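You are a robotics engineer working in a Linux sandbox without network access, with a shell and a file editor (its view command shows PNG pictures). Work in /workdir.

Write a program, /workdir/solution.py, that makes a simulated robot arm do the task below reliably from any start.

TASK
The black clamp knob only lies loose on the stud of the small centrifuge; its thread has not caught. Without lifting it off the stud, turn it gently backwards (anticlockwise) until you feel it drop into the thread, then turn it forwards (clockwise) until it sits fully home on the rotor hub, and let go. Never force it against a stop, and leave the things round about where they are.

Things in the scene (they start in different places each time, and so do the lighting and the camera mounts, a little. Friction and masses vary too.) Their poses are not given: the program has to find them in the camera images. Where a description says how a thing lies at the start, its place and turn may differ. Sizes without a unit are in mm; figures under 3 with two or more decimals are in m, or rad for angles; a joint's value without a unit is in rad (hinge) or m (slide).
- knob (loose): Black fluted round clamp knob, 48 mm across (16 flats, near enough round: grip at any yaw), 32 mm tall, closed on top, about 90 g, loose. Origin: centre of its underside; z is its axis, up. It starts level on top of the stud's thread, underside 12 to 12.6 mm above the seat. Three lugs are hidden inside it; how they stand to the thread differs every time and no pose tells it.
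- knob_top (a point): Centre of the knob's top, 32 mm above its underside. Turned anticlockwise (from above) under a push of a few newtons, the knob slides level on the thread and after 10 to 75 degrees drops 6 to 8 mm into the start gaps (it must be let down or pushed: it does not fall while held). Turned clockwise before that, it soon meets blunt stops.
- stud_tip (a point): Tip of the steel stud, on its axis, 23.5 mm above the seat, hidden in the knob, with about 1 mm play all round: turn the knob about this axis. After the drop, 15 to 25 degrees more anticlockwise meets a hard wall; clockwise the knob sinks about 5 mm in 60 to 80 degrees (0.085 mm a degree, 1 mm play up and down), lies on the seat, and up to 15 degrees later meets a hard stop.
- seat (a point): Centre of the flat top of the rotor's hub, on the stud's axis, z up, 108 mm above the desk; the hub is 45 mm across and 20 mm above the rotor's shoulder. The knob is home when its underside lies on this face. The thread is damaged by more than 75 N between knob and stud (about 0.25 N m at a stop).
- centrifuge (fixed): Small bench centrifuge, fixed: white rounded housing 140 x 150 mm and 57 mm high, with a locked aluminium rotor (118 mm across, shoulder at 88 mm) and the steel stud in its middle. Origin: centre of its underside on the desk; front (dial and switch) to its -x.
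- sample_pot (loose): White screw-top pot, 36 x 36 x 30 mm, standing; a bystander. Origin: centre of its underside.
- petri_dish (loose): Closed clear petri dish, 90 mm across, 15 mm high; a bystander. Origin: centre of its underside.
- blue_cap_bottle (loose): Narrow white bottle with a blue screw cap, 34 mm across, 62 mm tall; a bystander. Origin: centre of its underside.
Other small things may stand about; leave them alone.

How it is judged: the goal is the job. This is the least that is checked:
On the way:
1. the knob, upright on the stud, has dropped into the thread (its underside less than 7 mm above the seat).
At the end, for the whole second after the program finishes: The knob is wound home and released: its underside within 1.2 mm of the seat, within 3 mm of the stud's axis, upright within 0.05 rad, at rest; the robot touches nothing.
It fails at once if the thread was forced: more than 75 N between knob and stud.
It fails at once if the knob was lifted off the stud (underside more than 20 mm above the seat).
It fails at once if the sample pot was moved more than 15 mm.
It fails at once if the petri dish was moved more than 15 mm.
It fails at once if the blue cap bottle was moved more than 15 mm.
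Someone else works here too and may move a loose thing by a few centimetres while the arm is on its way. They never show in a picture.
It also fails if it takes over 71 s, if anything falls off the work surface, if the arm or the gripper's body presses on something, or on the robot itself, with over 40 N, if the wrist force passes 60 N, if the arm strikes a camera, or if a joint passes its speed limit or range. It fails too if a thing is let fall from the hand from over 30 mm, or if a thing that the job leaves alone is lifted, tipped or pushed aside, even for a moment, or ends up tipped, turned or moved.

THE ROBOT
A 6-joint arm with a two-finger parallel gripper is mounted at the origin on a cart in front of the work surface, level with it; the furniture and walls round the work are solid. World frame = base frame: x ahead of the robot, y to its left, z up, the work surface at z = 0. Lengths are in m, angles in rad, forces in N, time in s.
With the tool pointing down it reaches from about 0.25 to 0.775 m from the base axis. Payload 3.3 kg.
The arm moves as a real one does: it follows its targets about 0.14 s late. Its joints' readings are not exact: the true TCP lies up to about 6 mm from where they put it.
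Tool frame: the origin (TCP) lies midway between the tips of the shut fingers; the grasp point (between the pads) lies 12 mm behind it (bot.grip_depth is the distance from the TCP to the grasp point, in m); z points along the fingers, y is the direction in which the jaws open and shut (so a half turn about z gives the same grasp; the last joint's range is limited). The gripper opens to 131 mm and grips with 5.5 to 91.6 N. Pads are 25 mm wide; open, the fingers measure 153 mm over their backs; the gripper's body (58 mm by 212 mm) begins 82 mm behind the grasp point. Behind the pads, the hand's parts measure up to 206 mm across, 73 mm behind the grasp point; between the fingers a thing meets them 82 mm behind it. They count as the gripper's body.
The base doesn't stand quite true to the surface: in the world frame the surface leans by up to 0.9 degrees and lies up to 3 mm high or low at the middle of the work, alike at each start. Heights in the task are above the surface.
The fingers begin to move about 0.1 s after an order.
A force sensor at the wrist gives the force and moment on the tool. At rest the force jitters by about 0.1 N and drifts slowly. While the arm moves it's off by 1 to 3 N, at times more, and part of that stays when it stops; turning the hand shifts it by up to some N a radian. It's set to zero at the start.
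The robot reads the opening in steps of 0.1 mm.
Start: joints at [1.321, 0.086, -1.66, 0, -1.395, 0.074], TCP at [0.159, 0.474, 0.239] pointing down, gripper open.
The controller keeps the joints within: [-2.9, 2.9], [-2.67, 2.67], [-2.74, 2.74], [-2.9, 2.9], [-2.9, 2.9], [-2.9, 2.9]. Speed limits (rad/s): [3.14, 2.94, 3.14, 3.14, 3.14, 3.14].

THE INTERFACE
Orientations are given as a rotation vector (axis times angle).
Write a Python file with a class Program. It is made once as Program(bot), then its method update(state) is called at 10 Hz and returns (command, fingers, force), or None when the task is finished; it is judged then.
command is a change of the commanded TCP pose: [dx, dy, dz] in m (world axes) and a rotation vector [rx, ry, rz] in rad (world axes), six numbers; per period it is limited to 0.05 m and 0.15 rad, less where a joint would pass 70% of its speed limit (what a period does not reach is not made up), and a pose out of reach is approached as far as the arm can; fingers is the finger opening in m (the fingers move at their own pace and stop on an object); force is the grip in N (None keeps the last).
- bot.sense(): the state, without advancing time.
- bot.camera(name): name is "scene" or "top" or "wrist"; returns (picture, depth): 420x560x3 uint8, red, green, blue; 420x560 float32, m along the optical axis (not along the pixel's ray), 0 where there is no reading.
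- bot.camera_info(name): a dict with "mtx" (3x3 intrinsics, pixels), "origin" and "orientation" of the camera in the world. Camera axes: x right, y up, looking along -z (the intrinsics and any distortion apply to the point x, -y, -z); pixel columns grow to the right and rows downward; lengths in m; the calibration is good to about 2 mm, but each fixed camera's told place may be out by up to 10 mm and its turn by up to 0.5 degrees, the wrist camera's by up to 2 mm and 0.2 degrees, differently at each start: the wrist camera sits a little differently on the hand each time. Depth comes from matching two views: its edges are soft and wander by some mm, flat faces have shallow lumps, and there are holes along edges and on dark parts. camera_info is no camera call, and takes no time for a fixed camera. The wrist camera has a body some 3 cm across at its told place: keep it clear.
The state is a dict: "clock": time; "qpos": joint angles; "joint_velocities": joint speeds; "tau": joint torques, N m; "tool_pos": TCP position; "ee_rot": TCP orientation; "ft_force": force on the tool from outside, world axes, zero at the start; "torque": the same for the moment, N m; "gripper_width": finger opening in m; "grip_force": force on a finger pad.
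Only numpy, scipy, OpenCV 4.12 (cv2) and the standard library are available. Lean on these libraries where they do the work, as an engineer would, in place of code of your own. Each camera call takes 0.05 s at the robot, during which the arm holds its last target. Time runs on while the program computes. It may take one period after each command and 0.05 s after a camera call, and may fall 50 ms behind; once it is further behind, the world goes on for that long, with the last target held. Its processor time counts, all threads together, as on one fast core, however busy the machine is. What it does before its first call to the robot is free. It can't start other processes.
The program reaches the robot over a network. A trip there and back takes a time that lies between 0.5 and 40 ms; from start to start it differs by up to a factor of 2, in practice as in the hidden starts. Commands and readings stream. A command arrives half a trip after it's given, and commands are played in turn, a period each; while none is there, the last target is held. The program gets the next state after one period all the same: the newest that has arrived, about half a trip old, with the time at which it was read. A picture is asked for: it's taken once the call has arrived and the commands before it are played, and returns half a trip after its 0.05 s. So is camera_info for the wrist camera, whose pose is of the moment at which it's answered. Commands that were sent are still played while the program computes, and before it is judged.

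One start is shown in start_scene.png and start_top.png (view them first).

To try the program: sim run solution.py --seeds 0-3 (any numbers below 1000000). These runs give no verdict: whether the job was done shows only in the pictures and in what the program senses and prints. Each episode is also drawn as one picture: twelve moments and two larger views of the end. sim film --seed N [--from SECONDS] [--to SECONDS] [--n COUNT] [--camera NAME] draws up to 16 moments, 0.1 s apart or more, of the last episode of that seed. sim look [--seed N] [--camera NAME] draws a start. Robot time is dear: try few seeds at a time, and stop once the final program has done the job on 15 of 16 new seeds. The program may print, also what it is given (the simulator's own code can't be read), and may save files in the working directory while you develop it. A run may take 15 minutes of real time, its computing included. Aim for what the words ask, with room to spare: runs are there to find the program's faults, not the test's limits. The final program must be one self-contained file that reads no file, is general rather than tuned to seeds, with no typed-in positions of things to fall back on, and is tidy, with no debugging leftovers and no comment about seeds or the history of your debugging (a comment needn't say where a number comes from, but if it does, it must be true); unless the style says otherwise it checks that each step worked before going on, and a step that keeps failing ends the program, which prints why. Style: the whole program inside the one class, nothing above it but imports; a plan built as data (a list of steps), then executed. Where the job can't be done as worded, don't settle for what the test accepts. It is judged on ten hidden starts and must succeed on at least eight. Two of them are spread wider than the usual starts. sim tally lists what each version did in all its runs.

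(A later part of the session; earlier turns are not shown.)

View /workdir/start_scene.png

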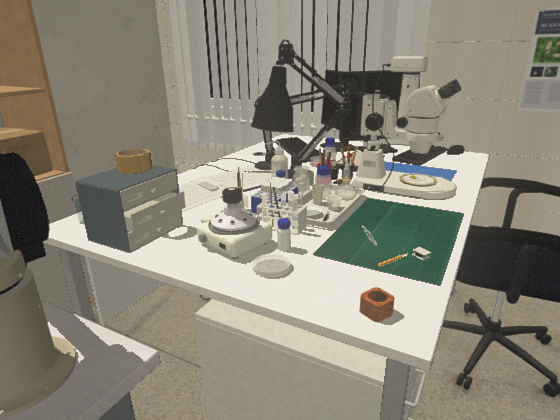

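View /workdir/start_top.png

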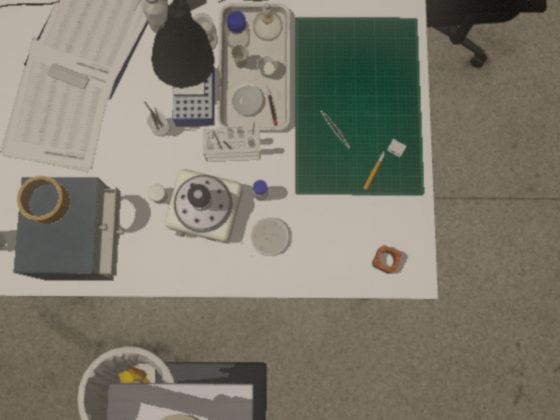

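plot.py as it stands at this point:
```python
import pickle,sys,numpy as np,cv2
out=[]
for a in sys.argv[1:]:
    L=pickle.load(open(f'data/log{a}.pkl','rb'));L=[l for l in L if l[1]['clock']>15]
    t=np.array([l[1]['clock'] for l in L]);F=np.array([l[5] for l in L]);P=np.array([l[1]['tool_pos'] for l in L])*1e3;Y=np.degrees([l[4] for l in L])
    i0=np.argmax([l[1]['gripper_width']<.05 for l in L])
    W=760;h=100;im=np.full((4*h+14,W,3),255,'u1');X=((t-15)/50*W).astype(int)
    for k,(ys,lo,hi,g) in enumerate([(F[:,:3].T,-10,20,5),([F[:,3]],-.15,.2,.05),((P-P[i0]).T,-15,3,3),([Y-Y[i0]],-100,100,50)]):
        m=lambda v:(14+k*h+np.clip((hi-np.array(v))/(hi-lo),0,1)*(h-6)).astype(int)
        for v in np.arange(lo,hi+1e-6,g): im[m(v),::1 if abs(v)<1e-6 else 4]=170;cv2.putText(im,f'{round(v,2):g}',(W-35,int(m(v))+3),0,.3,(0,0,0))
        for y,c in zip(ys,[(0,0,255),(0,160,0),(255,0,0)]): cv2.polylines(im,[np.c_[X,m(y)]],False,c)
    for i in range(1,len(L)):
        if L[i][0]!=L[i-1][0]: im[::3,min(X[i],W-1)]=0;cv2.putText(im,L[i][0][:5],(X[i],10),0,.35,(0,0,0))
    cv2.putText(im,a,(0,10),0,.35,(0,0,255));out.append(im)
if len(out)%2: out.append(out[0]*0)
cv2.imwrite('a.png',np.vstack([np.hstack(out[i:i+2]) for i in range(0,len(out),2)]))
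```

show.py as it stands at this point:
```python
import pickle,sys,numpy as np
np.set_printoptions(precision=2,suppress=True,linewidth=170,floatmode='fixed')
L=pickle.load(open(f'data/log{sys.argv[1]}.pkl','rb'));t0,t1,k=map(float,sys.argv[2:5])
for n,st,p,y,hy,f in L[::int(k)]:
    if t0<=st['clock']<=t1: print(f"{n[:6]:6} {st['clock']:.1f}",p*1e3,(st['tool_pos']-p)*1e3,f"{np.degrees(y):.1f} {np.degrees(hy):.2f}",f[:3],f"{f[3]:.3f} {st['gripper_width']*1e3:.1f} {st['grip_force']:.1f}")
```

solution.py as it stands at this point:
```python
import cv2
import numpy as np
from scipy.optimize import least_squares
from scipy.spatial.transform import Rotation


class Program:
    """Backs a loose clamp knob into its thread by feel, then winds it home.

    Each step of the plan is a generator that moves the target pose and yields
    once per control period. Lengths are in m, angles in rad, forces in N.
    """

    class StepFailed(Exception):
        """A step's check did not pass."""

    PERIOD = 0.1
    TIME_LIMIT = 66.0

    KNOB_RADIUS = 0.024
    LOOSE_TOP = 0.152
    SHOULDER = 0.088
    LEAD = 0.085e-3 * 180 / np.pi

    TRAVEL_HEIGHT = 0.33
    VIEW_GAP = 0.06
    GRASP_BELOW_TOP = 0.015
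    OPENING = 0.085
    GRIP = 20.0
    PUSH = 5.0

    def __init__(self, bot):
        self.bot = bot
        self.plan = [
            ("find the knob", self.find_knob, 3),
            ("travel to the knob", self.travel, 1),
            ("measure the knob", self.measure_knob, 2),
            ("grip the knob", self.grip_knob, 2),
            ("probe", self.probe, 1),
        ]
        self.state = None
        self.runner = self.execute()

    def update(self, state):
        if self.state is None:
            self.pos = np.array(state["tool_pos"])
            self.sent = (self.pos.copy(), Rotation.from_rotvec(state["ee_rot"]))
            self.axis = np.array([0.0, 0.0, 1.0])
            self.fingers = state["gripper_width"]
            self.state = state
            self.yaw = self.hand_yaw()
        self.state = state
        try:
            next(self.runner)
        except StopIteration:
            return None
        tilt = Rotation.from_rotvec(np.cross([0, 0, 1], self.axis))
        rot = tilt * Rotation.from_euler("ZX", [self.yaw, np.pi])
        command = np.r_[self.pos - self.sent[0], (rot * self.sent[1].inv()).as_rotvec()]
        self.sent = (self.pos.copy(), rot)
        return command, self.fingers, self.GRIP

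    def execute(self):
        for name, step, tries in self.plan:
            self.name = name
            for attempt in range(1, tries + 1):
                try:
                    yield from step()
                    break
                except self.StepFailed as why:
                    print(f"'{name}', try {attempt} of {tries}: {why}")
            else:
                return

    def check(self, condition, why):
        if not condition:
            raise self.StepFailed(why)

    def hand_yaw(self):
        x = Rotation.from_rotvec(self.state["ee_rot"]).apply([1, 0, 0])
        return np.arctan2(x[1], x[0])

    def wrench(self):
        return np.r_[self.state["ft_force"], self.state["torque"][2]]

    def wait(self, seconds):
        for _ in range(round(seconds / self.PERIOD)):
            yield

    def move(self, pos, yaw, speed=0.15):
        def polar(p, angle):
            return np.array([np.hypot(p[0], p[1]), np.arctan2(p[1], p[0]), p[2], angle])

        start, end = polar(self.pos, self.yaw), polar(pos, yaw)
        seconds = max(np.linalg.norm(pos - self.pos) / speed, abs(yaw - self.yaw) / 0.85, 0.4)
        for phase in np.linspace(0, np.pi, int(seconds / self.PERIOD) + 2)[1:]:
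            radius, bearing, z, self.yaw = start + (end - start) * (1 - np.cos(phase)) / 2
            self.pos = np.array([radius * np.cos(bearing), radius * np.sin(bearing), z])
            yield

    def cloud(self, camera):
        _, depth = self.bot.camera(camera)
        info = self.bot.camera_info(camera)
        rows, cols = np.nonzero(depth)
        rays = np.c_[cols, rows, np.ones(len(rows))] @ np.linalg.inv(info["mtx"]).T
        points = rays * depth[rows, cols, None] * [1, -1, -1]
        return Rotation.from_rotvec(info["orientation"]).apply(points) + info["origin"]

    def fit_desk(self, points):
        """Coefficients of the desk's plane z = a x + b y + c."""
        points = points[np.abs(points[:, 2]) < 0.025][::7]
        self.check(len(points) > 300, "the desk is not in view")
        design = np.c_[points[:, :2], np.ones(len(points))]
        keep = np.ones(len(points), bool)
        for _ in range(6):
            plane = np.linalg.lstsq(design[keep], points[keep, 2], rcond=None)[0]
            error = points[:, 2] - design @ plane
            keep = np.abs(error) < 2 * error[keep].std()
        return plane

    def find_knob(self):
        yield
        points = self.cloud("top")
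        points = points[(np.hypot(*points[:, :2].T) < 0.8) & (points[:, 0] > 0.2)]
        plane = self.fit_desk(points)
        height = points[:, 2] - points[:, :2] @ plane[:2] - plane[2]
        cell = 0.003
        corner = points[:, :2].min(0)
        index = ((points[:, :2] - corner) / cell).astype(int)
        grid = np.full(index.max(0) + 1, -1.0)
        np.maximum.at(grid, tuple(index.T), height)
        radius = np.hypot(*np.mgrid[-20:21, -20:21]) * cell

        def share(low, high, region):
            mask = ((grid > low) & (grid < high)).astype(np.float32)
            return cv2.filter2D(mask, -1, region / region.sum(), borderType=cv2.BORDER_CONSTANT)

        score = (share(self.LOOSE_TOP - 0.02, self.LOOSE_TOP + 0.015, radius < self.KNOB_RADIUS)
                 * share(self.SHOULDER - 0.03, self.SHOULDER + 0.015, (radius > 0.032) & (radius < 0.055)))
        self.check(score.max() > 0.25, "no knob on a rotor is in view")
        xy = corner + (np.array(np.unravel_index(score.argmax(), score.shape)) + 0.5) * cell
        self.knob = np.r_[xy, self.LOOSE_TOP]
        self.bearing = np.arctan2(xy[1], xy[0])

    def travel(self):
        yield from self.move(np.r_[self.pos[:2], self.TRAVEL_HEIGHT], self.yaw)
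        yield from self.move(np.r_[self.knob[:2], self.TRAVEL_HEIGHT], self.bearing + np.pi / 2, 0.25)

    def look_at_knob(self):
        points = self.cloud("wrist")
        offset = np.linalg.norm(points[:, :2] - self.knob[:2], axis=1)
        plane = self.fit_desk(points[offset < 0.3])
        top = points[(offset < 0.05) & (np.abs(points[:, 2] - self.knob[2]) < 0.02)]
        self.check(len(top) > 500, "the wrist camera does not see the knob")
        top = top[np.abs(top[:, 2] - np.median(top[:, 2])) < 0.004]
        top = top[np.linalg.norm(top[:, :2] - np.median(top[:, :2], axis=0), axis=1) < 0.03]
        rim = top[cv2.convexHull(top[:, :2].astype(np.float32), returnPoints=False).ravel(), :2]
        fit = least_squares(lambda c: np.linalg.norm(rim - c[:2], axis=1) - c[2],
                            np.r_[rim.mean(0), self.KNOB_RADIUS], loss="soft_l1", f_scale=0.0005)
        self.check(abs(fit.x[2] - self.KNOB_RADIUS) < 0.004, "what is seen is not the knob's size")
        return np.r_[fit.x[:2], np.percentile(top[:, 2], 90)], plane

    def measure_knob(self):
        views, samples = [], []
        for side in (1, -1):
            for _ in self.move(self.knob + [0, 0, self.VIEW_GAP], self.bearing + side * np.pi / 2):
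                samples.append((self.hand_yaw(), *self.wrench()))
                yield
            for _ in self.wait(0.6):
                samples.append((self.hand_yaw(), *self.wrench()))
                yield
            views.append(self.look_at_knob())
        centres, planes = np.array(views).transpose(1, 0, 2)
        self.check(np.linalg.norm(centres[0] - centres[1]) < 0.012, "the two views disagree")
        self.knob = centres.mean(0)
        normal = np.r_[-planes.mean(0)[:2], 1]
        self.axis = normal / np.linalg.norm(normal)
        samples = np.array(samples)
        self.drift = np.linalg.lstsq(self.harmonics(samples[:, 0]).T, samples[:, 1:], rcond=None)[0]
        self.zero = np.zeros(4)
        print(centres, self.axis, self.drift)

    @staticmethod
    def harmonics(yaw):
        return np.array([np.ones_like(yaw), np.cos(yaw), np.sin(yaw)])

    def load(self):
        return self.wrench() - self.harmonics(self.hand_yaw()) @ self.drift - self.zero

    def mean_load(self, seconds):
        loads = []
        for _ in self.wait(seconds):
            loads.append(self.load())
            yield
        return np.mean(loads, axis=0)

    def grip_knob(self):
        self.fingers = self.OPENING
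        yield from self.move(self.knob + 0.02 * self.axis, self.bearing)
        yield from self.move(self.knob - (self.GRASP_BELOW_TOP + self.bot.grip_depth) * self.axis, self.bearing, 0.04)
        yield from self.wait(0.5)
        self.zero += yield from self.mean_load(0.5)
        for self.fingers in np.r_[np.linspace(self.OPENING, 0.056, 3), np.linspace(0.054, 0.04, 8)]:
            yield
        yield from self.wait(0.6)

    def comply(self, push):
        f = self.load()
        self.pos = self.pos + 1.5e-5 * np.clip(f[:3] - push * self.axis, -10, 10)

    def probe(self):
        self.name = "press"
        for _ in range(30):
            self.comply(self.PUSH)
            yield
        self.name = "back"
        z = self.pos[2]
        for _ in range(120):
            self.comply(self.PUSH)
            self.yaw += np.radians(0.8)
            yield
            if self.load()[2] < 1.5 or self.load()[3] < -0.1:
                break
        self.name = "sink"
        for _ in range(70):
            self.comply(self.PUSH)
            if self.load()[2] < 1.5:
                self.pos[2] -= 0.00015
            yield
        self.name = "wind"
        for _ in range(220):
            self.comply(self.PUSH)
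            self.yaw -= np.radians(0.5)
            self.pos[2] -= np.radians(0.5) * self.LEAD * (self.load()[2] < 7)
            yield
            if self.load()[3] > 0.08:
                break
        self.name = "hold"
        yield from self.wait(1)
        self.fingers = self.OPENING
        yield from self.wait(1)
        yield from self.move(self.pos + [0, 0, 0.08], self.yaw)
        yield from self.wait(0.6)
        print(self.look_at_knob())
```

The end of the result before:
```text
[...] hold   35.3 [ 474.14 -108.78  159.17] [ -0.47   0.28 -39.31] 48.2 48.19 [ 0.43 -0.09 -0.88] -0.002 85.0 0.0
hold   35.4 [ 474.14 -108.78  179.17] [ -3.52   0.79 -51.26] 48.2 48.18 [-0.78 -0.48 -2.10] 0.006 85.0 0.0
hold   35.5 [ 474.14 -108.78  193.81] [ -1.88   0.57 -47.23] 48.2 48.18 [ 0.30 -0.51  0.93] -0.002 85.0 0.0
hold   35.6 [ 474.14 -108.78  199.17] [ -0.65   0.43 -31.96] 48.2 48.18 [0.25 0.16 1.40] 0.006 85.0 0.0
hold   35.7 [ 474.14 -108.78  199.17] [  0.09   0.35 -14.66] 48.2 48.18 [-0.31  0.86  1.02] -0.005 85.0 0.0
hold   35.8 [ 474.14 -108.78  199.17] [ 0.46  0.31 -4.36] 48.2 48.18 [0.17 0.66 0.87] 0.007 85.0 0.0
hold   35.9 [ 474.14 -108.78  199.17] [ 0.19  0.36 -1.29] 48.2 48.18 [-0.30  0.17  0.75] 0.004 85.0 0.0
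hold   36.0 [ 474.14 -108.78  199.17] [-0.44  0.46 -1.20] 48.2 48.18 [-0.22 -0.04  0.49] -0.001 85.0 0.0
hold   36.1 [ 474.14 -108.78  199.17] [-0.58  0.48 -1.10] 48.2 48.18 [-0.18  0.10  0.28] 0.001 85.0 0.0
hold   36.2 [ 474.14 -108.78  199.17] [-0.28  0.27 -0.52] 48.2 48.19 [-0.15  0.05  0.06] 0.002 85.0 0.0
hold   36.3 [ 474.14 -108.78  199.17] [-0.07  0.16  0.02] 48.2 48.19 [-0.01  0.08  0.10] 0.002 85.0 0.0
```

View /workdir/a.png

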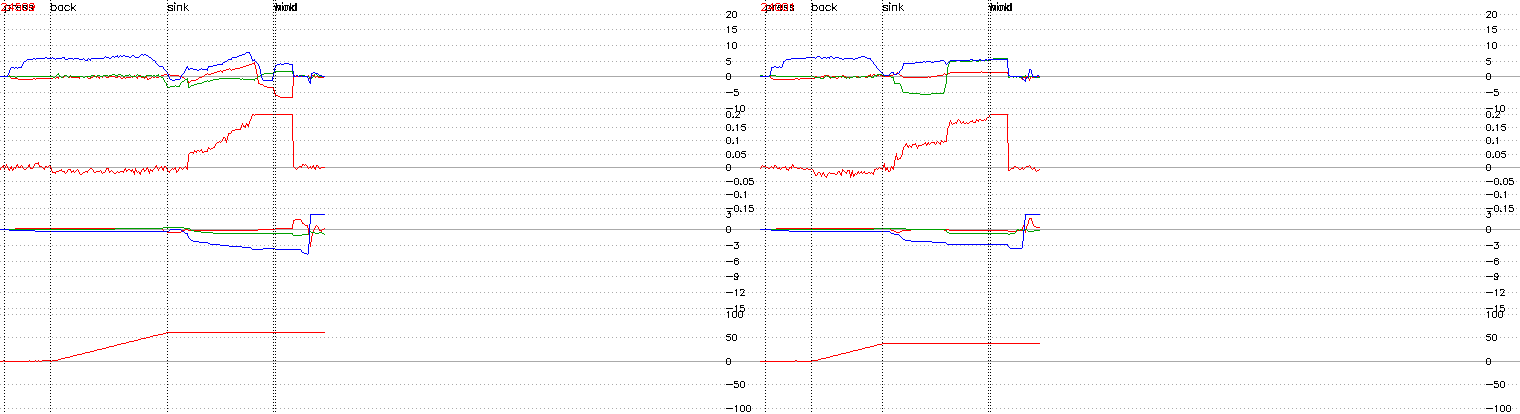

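```bash
cd /workdir; python3 - <<'E'
s=open('solution.py').read()
i=s.index('    def comply')
s=s[:i]+'''    def comply(self, push):
        f = self.load()[:3] - push * self.axis
        f = f - np.clip(f, -0.7, 0.7)
        self.pos = self.pos + np.array([2e-5, 2e-5, 5e-5]) * np.clip(f, -10, 10)

    def probe(self):
        self.name = "press"
        for _ in range(15):
            self.comply(self.PUSH)
            yield
        self.name = "back"
        for _ in range(120):
            self.comply(self.PUSH)
            self.yaw += np.radians(0.8)
            yield
            if self.load()[2] < 1.5 or self.load()[3] < -0.1:
                break
        self.name = "sink"
        for _ in range(100):
            self.comply(self.PUSH)
            self.yaw += np.radians(0.3)
            yield
            if self.load()[3] < -0.06:
                break
        self.name = "wind"
        while self.state["clock"] < 64:
            self.comply(self.PUSH)
            d = np.radians(0.8 if self.state["tool_pos"][2] > self.z0 - 0.0105 else 0.2)
            self.yaw -= d
            self.pos[2] -= d * self.LEAD * (self.load()[2] < 7)
            yield
            if self.load()[3] > 0.06:
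                break
        self.name = "hold"
        yield from self.wait(1)
        self.fingers = self.OPENING
        yield from self.wait(0.6)
        yield from self.move(self.pos + [0, 0, 0.08], self.yaw)
        yield from self.wait(0.6)
        print(self.look_at_knob())
'''
s=s.replace('''        yield from self.wait(0.6)

    def comply''','''        yield from self.wait(0.6)
        self.z0 = self.state["tool_pos"][2]

    def comply''').replace('GRIP = 20.0','GRIP = 10.0')
open('solution.py','w').write(s)
E
cat solution.py wrap.txt > dev.py; sim run dev.py --seeds 0-1;python3 plot.py 24509 24001; python3 show.py 24509 15 70 3
```

View /workdir/a.png

```text
seed 0: ran (49.59 s, 0.08 s of it while the program computed)
  peaks (forces smoothed over 0.04 s; joint_speed as a share of its limit): {'wrist_N': 9.34, 'joint_speed': 0.42}
  printed:
    [[ 0.47287548 -0.10880391  0.15048451]
     [ 0.47488782 -0.10724288  0.15050603]] [-0.00634425 -0.00591252  0.9999624 ] [[-0.69714446 -2.99448223  0.0448242  -0.02879935]
     [ 2.7250194   0.67984867  0.28554735  0.00390446]
     [-0.36706774  2.72535877 -0.09472813  0.03103104]]
    (array([ 0.47304968, -0.10714008,  0.1383537 ]), array([ 0.00538638,  0.01088212, -0.00374885]))
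    log 24509
seed 1: ran (46.27 s, 0.28 s of it while the program computed)
  peaks (forces smoothed over 0.04 s; joint_speed as a share of its limit): {'wrist_N': 8.48, 'joint_speed': 0.42}
  printed:
    [[ 0.48852924 -0.07958428  0.15087092]
     [ 0.49383046 -0.07939268  0.15089259]] [-0.00491883 -0.00640409  0.9999674 ] [[-1.1562063   1.70207955  0.07468671 -0.03325665]
     [-1.56393482 -1.93966218  0.02611688  0.02738802]
     [ 1.76428072 -1.12581164 -0.12354843  0.02900192]]
    (array([ 0.49210014, -0.07699225,  0.13895961]), array([ 0.00469185,  0.00849311, -0.0032295 ]))
    log 24001
seed 0 drawn, picture: /workdir/pics/film_15_0.png
seed 1 drawn, picture: /workdir/pics/film_15_1.png
2 run
grip t 15.0 [ 474.05 -107.87  124.00] [-0.10  0.12  0.33] -12.9 -12.91 [ 0.04 -0.14  0.01] 0.008 47.9 10.0
press  15.3 [ 474.05 -107.87  123.78] [-0.10  0.12  0.55] -12.9 -12.91 [ 0.12 -0.13  0.02] -0.001 47.9 10.0
press  15.6 [ 474.05 -107.87  123.42] [-0.02  0.10  0.72] -12.9 -12.90 [-0.82 -0.33  3.96] 0.011 47.9 10.0
press  15.9 [ 474.02 -107.87  123.42] [0.18 0.07 0.67] -12.9 -12.90 [-1.35 -0.14  5.11] 0.006 47.9 10.0
press  16.2 [ 473.98 -107.87  123.42] [0.22 0.07 0.67] -12.9 -12.90 [-1.40 -0.14  5.10] 0.001 47.9 10.0
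press  16.5 [ 473.94 -107.87  123.42] [0.26 0.07 0.67] -12.9 -12.90 [-1.41 -0.08  5.08] 0.002 47.9 10.0
back   16.8 [ 473.90 -107.87  123.42] [0.30 0.07 0.67] -12.1 -12.91 [-1.38 -0.12  5.25] -0.002 47.9 10.0
back   17.1 [ 473.89 -107.87  123.42] [0.49 0.04 0.68] -9.7 -11.64 [-0.42  0.02  5.40] -0.006 47.9 10.0
back   17.4 [ 473.89 -107.87  123.44] [0.56 0.04 0.62] -7.3 -9.26 [-0.01 -0.03  6.20] -0.025 47.9 10.0
back   17.7 [ 473.89 -107.87  123.51] [0.54 0.04 0.54] -4.9 -6.86 [-0.45  0.19  6.29] -0.005 47.9 10.0
back   18.0 [ 473.89 -107.86  123.60] [0.54 0.03 0.44] -2.5 -4.45 [-0.15  0.52  6.32] -0.016 47.9 10.0
back   18.3 [ 473.89 -107.86  123.69] [0.53 0.03 0.36] -0.1 -2.05 [ 0.26 -0.09  6.40] -0.015 47.9 10.0
back   18.6 [ 473.89 -107.86  123.79] [0.53 0.03 0.26] 2.3 0.35 [-0.66  0.37  6.43] -0.021 47.9 10.0
back   18.9 [ 473.89 -107.86  123.87] [0.53 0.03 0.18] 4.7 2.75 [0.02 0.11 6.16] -0.012 47.9 10.0
back   19.2 [ 473.89 -107.86  123.95] [0.53 0.03 0.09] 7.1 5.16 [-0.41  0.07  6.51] -0.017 47.9 10.0
back   19.5 [ 473.89 -107.86  124.01] [0.54 0.03 0.04] 9.5 7.56 [-0.14  0.22  6.26] -0.017 47.9 10.0
back   19.8 [ 473.89 -107.86  124.08] [ 0.53  0.03 -0.04] 11.9 9.96 [-0.41  0.39  6.40] -0.013 47.9 10.0
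back   20.1 [ 473.88 -107.86  124.19] [ 0.53  0.03 -0.14] 14.3 12.36 [-0.22 -0.21  6.37] -0.012 47.9 10.0
back   20.4 [ 473.88 -107.86  124.32] [ 0.54  0.03 -0.27] 16.7 14.77 [-0.21  0.10  6.71] -0.014 47.9 10.0
back   20.7 [ 473.88 -107.86  124.42] [ 0.54  0.03 -0.37] 19.1 17.17 [0.32 0.37 6.10] -0.032 47.9 10.0
back   21.0 [ 473.88 -107.86  124.56] [ 0.56  0.17 -0.52] 21.5 19.56 [-0.12  0.43  6.88] -0.026 47.9 10.0
back   21.3 [ 473.88 -107.85  124.78] [ 0.56  0.22 -0.75] 23.9 21.96 [-0.31  0.82  7.03] -0.016 47.9 10.0
back   21.6 [ 473.88 -107.85  124.97] [ 0.56  0.22 -0.94] 26.3 24.36 [-0.04  0.53  7.02] -0.011 47.9 10.0
back   21.9 [ 473.88 -107.85  125.17] [ 0.55  0.22 -1.14] 28.7 26.76 [-0.39  0.31  7.25] -0.006 47.9 10.0
back   22.2 [ 473.88 -107.85  125.38] [ 0.56  0.22 -1.36] 31.1 29.16 [-0.23  0.44  6.69] -0.011 47.9 10.0
back   22.5 [ 473.88 -107.85  125.58] [ 0.56  0.22 -1.56] 33.5 31.57 [-0.40  0.42  7.22] -0.020 47.9 10.0
back   22.8 [ 473.88 -107.85  125.80] [ 0.56  0.22 -1.77] 35.9 33.97 [-0.25  0.48  6.85] -0.022 47.9 10.0
back   23.1 [ 473.88 -107.85  126.03] [ 0.56  0.22 -2.00] 38.3 36.37 [-0.50  0.57  7.35] -0.019 47.9 10.0
back   23.4 [ 473.88 -107.85  126.26] [ 0.56  0.22 -2.23] 40.7 38.77 [-0.24  0.47  7.02] -0.027 47.9 10.0
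back   23.7 [ 473.88 -107.84  126.30] [ 0.55  0.22 -2.29] 43.1 41.17 [-0.61  0.64  5.53] -0.011 47.9 10.0
back   24.0 [ 473.90 -107.85  126.25] [-0.77  0.40 -2.24] 45.5 43.58 [ 0.96 -1.17  3.70] -0.016 47.9 10.0
sink   24.3 [ 473.94 -107.94  125.52] [-0.87  0.51 -0.42] 46.4 45.65 [ 0.91 -1.25 -1.21] 0.006 47.9 10.0
sink   24.6 [ 473.94 -107.95  124.74] [-0.58  0.64  0.81] 47.3 46.61 [-0.14 -0.81 -0.66] -0.001 47.9 10.0
sink   24.9 [ 473.94 -107.96  123.97] [-0.59  0.64  1.58] 48.2 47.51 [-0.31 -0.86 -0.89] 0.004 47.9 10.0
sink   25.2 [ 473.94 -107.96  123.19] [0.57 0.26 2.37] 49.1 48.39 [-0.18  0.13 -0.75] -0.003 47.9 10.0
sink   25.5 [ 473.88 -107.96  122.44] [ 1.12 -0.00  3.07] 50.0 49.27 [-2.40 -0.65 -0.41] -0.004 47.9 10.0
sink   25.8 [ 473.81 -107.98  121.82] [1.05 0.00 1.72] 50.9 50.17 [-1.36 -1.01  0.17] 0.018 47.9 10.0
sink   26.1 [ 473.79 -107.99  121.21] [0.27 0.14 1.05] 51.8 51.07 [-0.87 -0.95  0.51] 0.012 47.9 10.0
sink   26.4 [ 473.77 -108.01  120.55] [0.13 0.18 0.99] 52.7 51.97 [-0.81 -1.21  0.11] 0.017 47.9 10.0
sink   26.7 [ 473.75 -108.02  119.90] [0.11 0.19 0.96] 53.6 52.87 [-1.14 -0.83 -0.54] 0.019 47.9 10.0
sink   27.0 [ 473.73 -108.02  119.19] [0.11 0.21 0.99] 54.5 53.78 [-1.08 -0.53 -0.34] 0.013 47.9 10.0
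sink   27.3 [ 473.73 -108.02  118.43] [0.12 0.21 1.04] 55.4 54.68 [-0.17 -0.04 -1.01] 0.016 47.9 10.0
sink   27.6 [ 473.73 -108.02  117.72] [0.11 0.22 0.99] 56.3 55.58 [-0.29  0.43 -0.58] 0.005 47.9 10.0
sink   27.9 [ 473.73 -108.02  117.07] [0.19 0.19 1.05] 57.2 56.48 [-0.50 -0.23  1.46] -0.018 47.9 10.0
sink   28.2 [ 473.66 -108.04  117.04] [0.44 0.14 1.01] 58.1 57.38 [-2.32 -1.24  6.23] -0.037 47.9 10.0
wind   28.5 [ 473.58 -108.11  117.35] [0.61 0.19 0.72] 57.9 58.28 [-2.17 -2.50  8.39] -0.078 47.9 10.0
wind   28.8 [ 473.54 -108.17  117.75] [0.66 0.27 0.31] 55.5 57.56 [-0.86 -0.97  7.20] -0.016 47.9 10.0
wind   29.1 [ 473.54 -108.17  117.50] [0.51 0.31 0.43] 53.1 55.14 [-0.03 -0.16  4.21] -0.020 47.9 10.0
wind   29.4 [ 473.54 -108.18  117.23] [0.29 0.36 0.52] 50.7 52.69 [-0.23 -0.31  3.86] -0.004 47.9 10.0
wind   29.7 [ 473.54 -108.18  116.88] [0.08 0.39 0.71] 48.3 50.28 [ 0.78 -0.04  3.00] -0.018 47.9 10.0
wind   30.0 [ 473.55 -108.18  116.49] [-0.03  0.21  0.88] 45.9 47.85 [0.50 0.16 2.83] -0.012 47.9 10.0
wind   30.3 [ 473.55 -108.18  116.10] [0.04 0.15 1.05] 43.5 45.44 [ 0.66 -0.10  2.58] 0.000 47.9 10.0
wind   30.6 [ 473.55 -108.18  115.86] [0.25 0.11 0.93] 41.1 43.04 [ 0.24 -0.88  6.65] -0.022 47.9 10.0
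wind   30.9 [ 473.55 -108.18  115.66] [0.31 0.10 0.94] 38.7 40.64 [-0.01 -0.62  5.06] -0.014 47.9 10.0
wind   31.2 [ 473.55 -108.18  115.52] [0.32 0.10 0.85] 36.3 38.24 [ 0.08 -0.39  6.44] -0.004 47.9 10.0
wind   31.5 [ 473.55 -108.18  115.32] [0.26 0.11 0.88] 33.9 35.84 [-0.07 -0.19  5.34] -0.022 47.9 10.0
wind   31.8 [ 473.55 -108.18  115.35] [0.26 0.11 0.62] 31.5 33.43 [ 0.35 -0.48  6.89] -0.007 47.9 10.0
wind   32.1 [ 473.55 -108.18  115.15] [0.21 0.12 0.68] 29.1 31.03 [ 0.27 -0.32  4.41] -0.021 47.9 10.0
wind   32.4 [ 473.55 -108.18  114.94] [0.14 0.13 0.67] 26.7 28.63 [ 0.40 -0.21  5.30] -0.012 47.9 10.0
wind   32.7 [ 473.55 -108.18  114.89] [0.09 0.13 0.47] 24.3 26.23 [ 0.61 -0.66  7.44] -0.025 47.9 10.0
wind   33.0 [ 473.55 -108.18  114.73] [0.08 0.14 0.49] 21.9 23.82 [ 0.02 -0.71  4.75] -0.015 47.9 10.0
wind   33.3 [ 473.56 -108.18  114.52] [-0.03  0.15  0.50] 19.5 21.42 [ 0.53 -0.45  4.84] -0.021 47.9 10.0
wind   33.6 [ 473.56 -108.18  114.22] [-0.06  0.16  0.64] 17.1 19.02 [ 0.70 -0.59  2.92] -0.016 47.9 10.0
wind   33.9 [ 473.57 -108.19  114.02] [0.04 0.15 0.57] 14.7 16.62 [ 0.48 -1.00  4.70] -0.014 47.9 10.0
wind   34.2 [ 473.57 -108.20  113.77] [0.10 0.15 0.59] 12.3 14.22 [ 0.48 -0.73  4.36] -0.010 47.9 10.0
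wind   34.5 [ 473.57 -108.20  113.55] [0.02 0.06 0.66] 9.9 11.82 [ 0.63 -0.12  4.16] -0.014 47.9 10.0
wind   34.8 [ 473.57 -108.20  113.38] [ 0.06 -0.00  0.59] 7.5 9.42 [0.43 0.33 5.33] -0.013 47.9 10.0
wind   35.1 [ 473.57 -108.20  113.21] [ 0.09 -0.01  0.57] 5.7 7.02 [ 0.95 -0.21  4.81] -0.009 47.9 10.0
wind   35.4 [ 473.57 -108.20  113.16] [ 0.07 -0.01  0.50] 5.1 5.57 [ 0.53 -0.03  4.82] -0.018 47.9 10.0
wind   35.7 [ 473.57 -108.20  113.11] [ 0.04 -0.00  0.50] 4.5 4.96 [ 0.51 -0.13  4.61] -0.005 47.9 10.0
wind   36.0 [ 473.57 -108.20  113.06] [0.01 0.04 0.52] 3.9 4.40 [ 0.45 -0.62  4.43] -0.015 47.9 10.0
wind   36.3 [ 473.57 -108.20  113.22] [0.01 0.10 0.27] 3.3 3.80 [ 0.66 -0.46  6.47] -0.021 47.9 10.0
wind   36.6 [ 473.57 -108.20  113.17] [-0.00  0.12  0.30] 2.7 3.21 [ 0.65 -0.09  4.67] -0.005 47.9 10.0
wind   36.9 [ 473.57 -108.20  113.03] [-0.02  0.13  0.42] 2.1 2.61 [ 0.48 -0.21  3.21] -0.016 47.9 10.0
wind   37.2 [ 473.57 -108.20  112.69] [-0.04  0.14  0.75] 1.5 2.00 [ 0.35 -0.47  1.79] -0.005 47.9 10.0
wind   37.5 [ 473.57 -108.20  112.62] [0.20 0.09 0.67] 0.9 1.40 [-0.20 -0.76  4.76] -0.022 47.9 10.0
wind   37.8 [ 473.57 -108.20  112.62] [0.26 0.08 0.60] 0.3 0.80 [-0.11 -0.46  5.19] -0.015 47.9 10.0
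wind   38.1 [ 473.57 -108.20  112.60] [0.25 0.09 0.57] -0.3 0.20 [ 0.31 -0.50  5.81] -0.017 47.9 10.0
wind   38.4 [ 473.57 -108.20  112.54] [0.20 0.09 0.58] -0.9 -0.40 [ 0.76 -0.75  5.54] -0.030 47.9 10.0
wind   38.7 [ 473.59 -108.20  112.48] [0.13 0.10 0.60] -1.5 -1.00 [ 1.20 -0.53  5.24] -0.006 47.9 10.0
wind   39.0 [ 473.59 -108.20  112.57] [0.10 0.11 0.42] -2.1 -1.60 [ 0.65 -0.34  7.91] -0.022 47.9 10.0
wind   39.3 [ 473.59 -108.20  112.66] [0.09 0.11 0.32] -2.7 -2.20 [ 0.58 -0.24  5.87] -0.020 47.9 10.0
wind   39.6 [ 473.59 -108.20  112.60] [0.07 0.12 0.35] -3.3 -2.80 [0.52 0.03 4.15] -0.009 47.9 10.0
wind   39.9 [ 473.60 -108.20  112.40] [0.02 0.12 0.52] -3.9 -3.40 [ 1.02 -0.13  3.48] -0.017 47.9 10.0
wind   40.2 [ 473.60 -108.20  112.27] [-0.02  0.12  0.56] -4.5 -4.00 [0.60 0.01 6.12] -0.015 47.9 10.0
wind   40.5 [ 473.60 -108.20  112.24] [0.03 0.12 0.55] -5.1 -4.60 [ 0.37 -0.17  4.65] -0.010 47.9 10.0
wind   40.8 [ 473.60 -108.20  112.16] [0.08 0.11 0.57] -5.7 -5.20 [ 0.11 -0.13  4.51] -0.011 47.9 10.0
wind   41.1 [ 473.60 -108.20  112.29] [0.13 0.10 0.35] -6.3 -5.80 [ 0.20 -0.22  6.36] -0.013 47.9 10.0
wind   41.4 [ 473.60 -108.20  112.23] [0.11 0.10 0.39] -6.9 -6.40 [ 0.52 -0.30  4.09] -0.009 47.9 10.0
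wind   41.7 [ 473.60 -108.21  112.05] [0.07 0.19 0.53] -7.5 -7.00 [ 0.91 -1.32  3.91] -0.027 47.9 10.0
wind   42.0 [ 473.60 -108.22  111.88] [0.05 0.26 0.67] -8.1 -7.59 [ 0.53 -0.47  3.37] -0.011 47.9 10.0
wind   42.3 [ 473.60 -108.22  111.91] [0.14 0.24 0.53] -8.7 -8.19 [ 0.18 -0.88  5.85] -0.019 47.9 10.0
wind   42.6 [ 473.60 -108.23  111.86] [0.16 0.25 0.53] -9.3 -8.79 [ 0.13 -0.83  5.41] -0.001 47.9 10.0
wind   42.9 [ 473.60 -108.23  111.81] [0.17 0.24 0.54] -9.9 -9.39 [ 0.21 -0.35  5.05] -0.029 47.9 10.0
wind   43.2 [ 473.60 -108.23  111.75] [0.19 0.25 0.55] -10.5 -9.99 [ 0.10 -0.48  5.03] -0.011 47.9 10.0
wind   43.5 [ 473.60 -108.23  111.70] [0.18 0.24 0.58] -11.1 -10.59 [-0.06 -0.54  5.34] 0.000 47.9 10.0
wind   43.8 [ 473.60 -108.23  111.67] [0.17 0.25 0.60] -11.7 -11.19 [-0.68 -0.36  6.07] 0.011 47.9 10.0
wind   44.1 [ 473.60 -108.23  111.66] [0.16 0.25 0.60] -12.3 -11.79 [-0.67 -0.43  5.98] 0.017 47.9 10.0
wind   44.4 [ 473.60 -108.23  111.96] [0.14 0.26 0.29] -12.9 -12.39 [-0.82 -0.30  7.56] 0.029 47.9 10.0
wind   44.7 [ 473.60 -108.23  112.23] [0.15 0.25 0.02] -13.5 -12.98 [-0.53 -0.45  7.38] 0.035 47.9 10.0
wind   45.0 [ 473.60 -108.23  112.48] [ 0.15  0.25 -0.23] -14.1 -13.58 [ 0.01 -0.82  7.23] 0.042 47.9 10.0
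wind   45.3 [ 473.60 -108.26  112.65] [ 0.16  0.28 -0.40] -14.7 -14.18 [ 0.00 -1.31  6.70] 0.045 47.9 10.0
hold   45.6 [ 473.60 -108.26  112.65] [ 0.16  0.27 -0.40] -14.7 -14.64 [ 0.49 -1.69  6.66] 0.061 47.9 10.0
hold   45.9 [ 473.60 -108.26  112.65] [ 0.16  0.27 -0.40] -14.7 -14.67 [ 0.43 -1.74  6.68] 0.067 47.9 10.0
hold   46.2 [ 473.60 -108.26  112.65] [ 0.16  0.27 -0.40] -14.7 -14.67 [ 0.40 -1.81  6.70] 0.065 47.9 10.0
hold   46.5 [ 473.60 -108.26  112.65] [ 0.16  0.27 -0.40] -14.7 -14.67 [ 0.23 -1.85  6.67] 0.067 47.9 10.0
hold   46.8 [ 473.60 -108.26  112.65] [-0.05  0.34 -0.59] -14.7 -14.68 [-0.10 -0.08  0.04] -0.004 84.3 0.0
hold   47.1 [ 473.60 -108.26  132.65] [ -0.08   0.34 -20.58] -14.7 -14.68 [ 0.40 -0.15  0.26] -0.007 85.0 0.0
hold   47.4 [ 473.60 -108.26  187.29] [ -1.66   0.66 -45.51] -14.7 -14.69 [ 0.97  0.77 -0.10] 0.000 85.0 0.0
hold   47.7 [ 473.60 -108.26  192.65] [ 0.52  0.40 -3.11] -14.7 -14.69 [-0.26  0.06  0.96] 0.009 85.0 0.0
hold   48.0 [ 473.60 -108.26  192.65] [-0.50  0.57 -0.52] -14.7 -14.69 [-0.08  0.01 -0.09] 0.009 85.0 0.0
```

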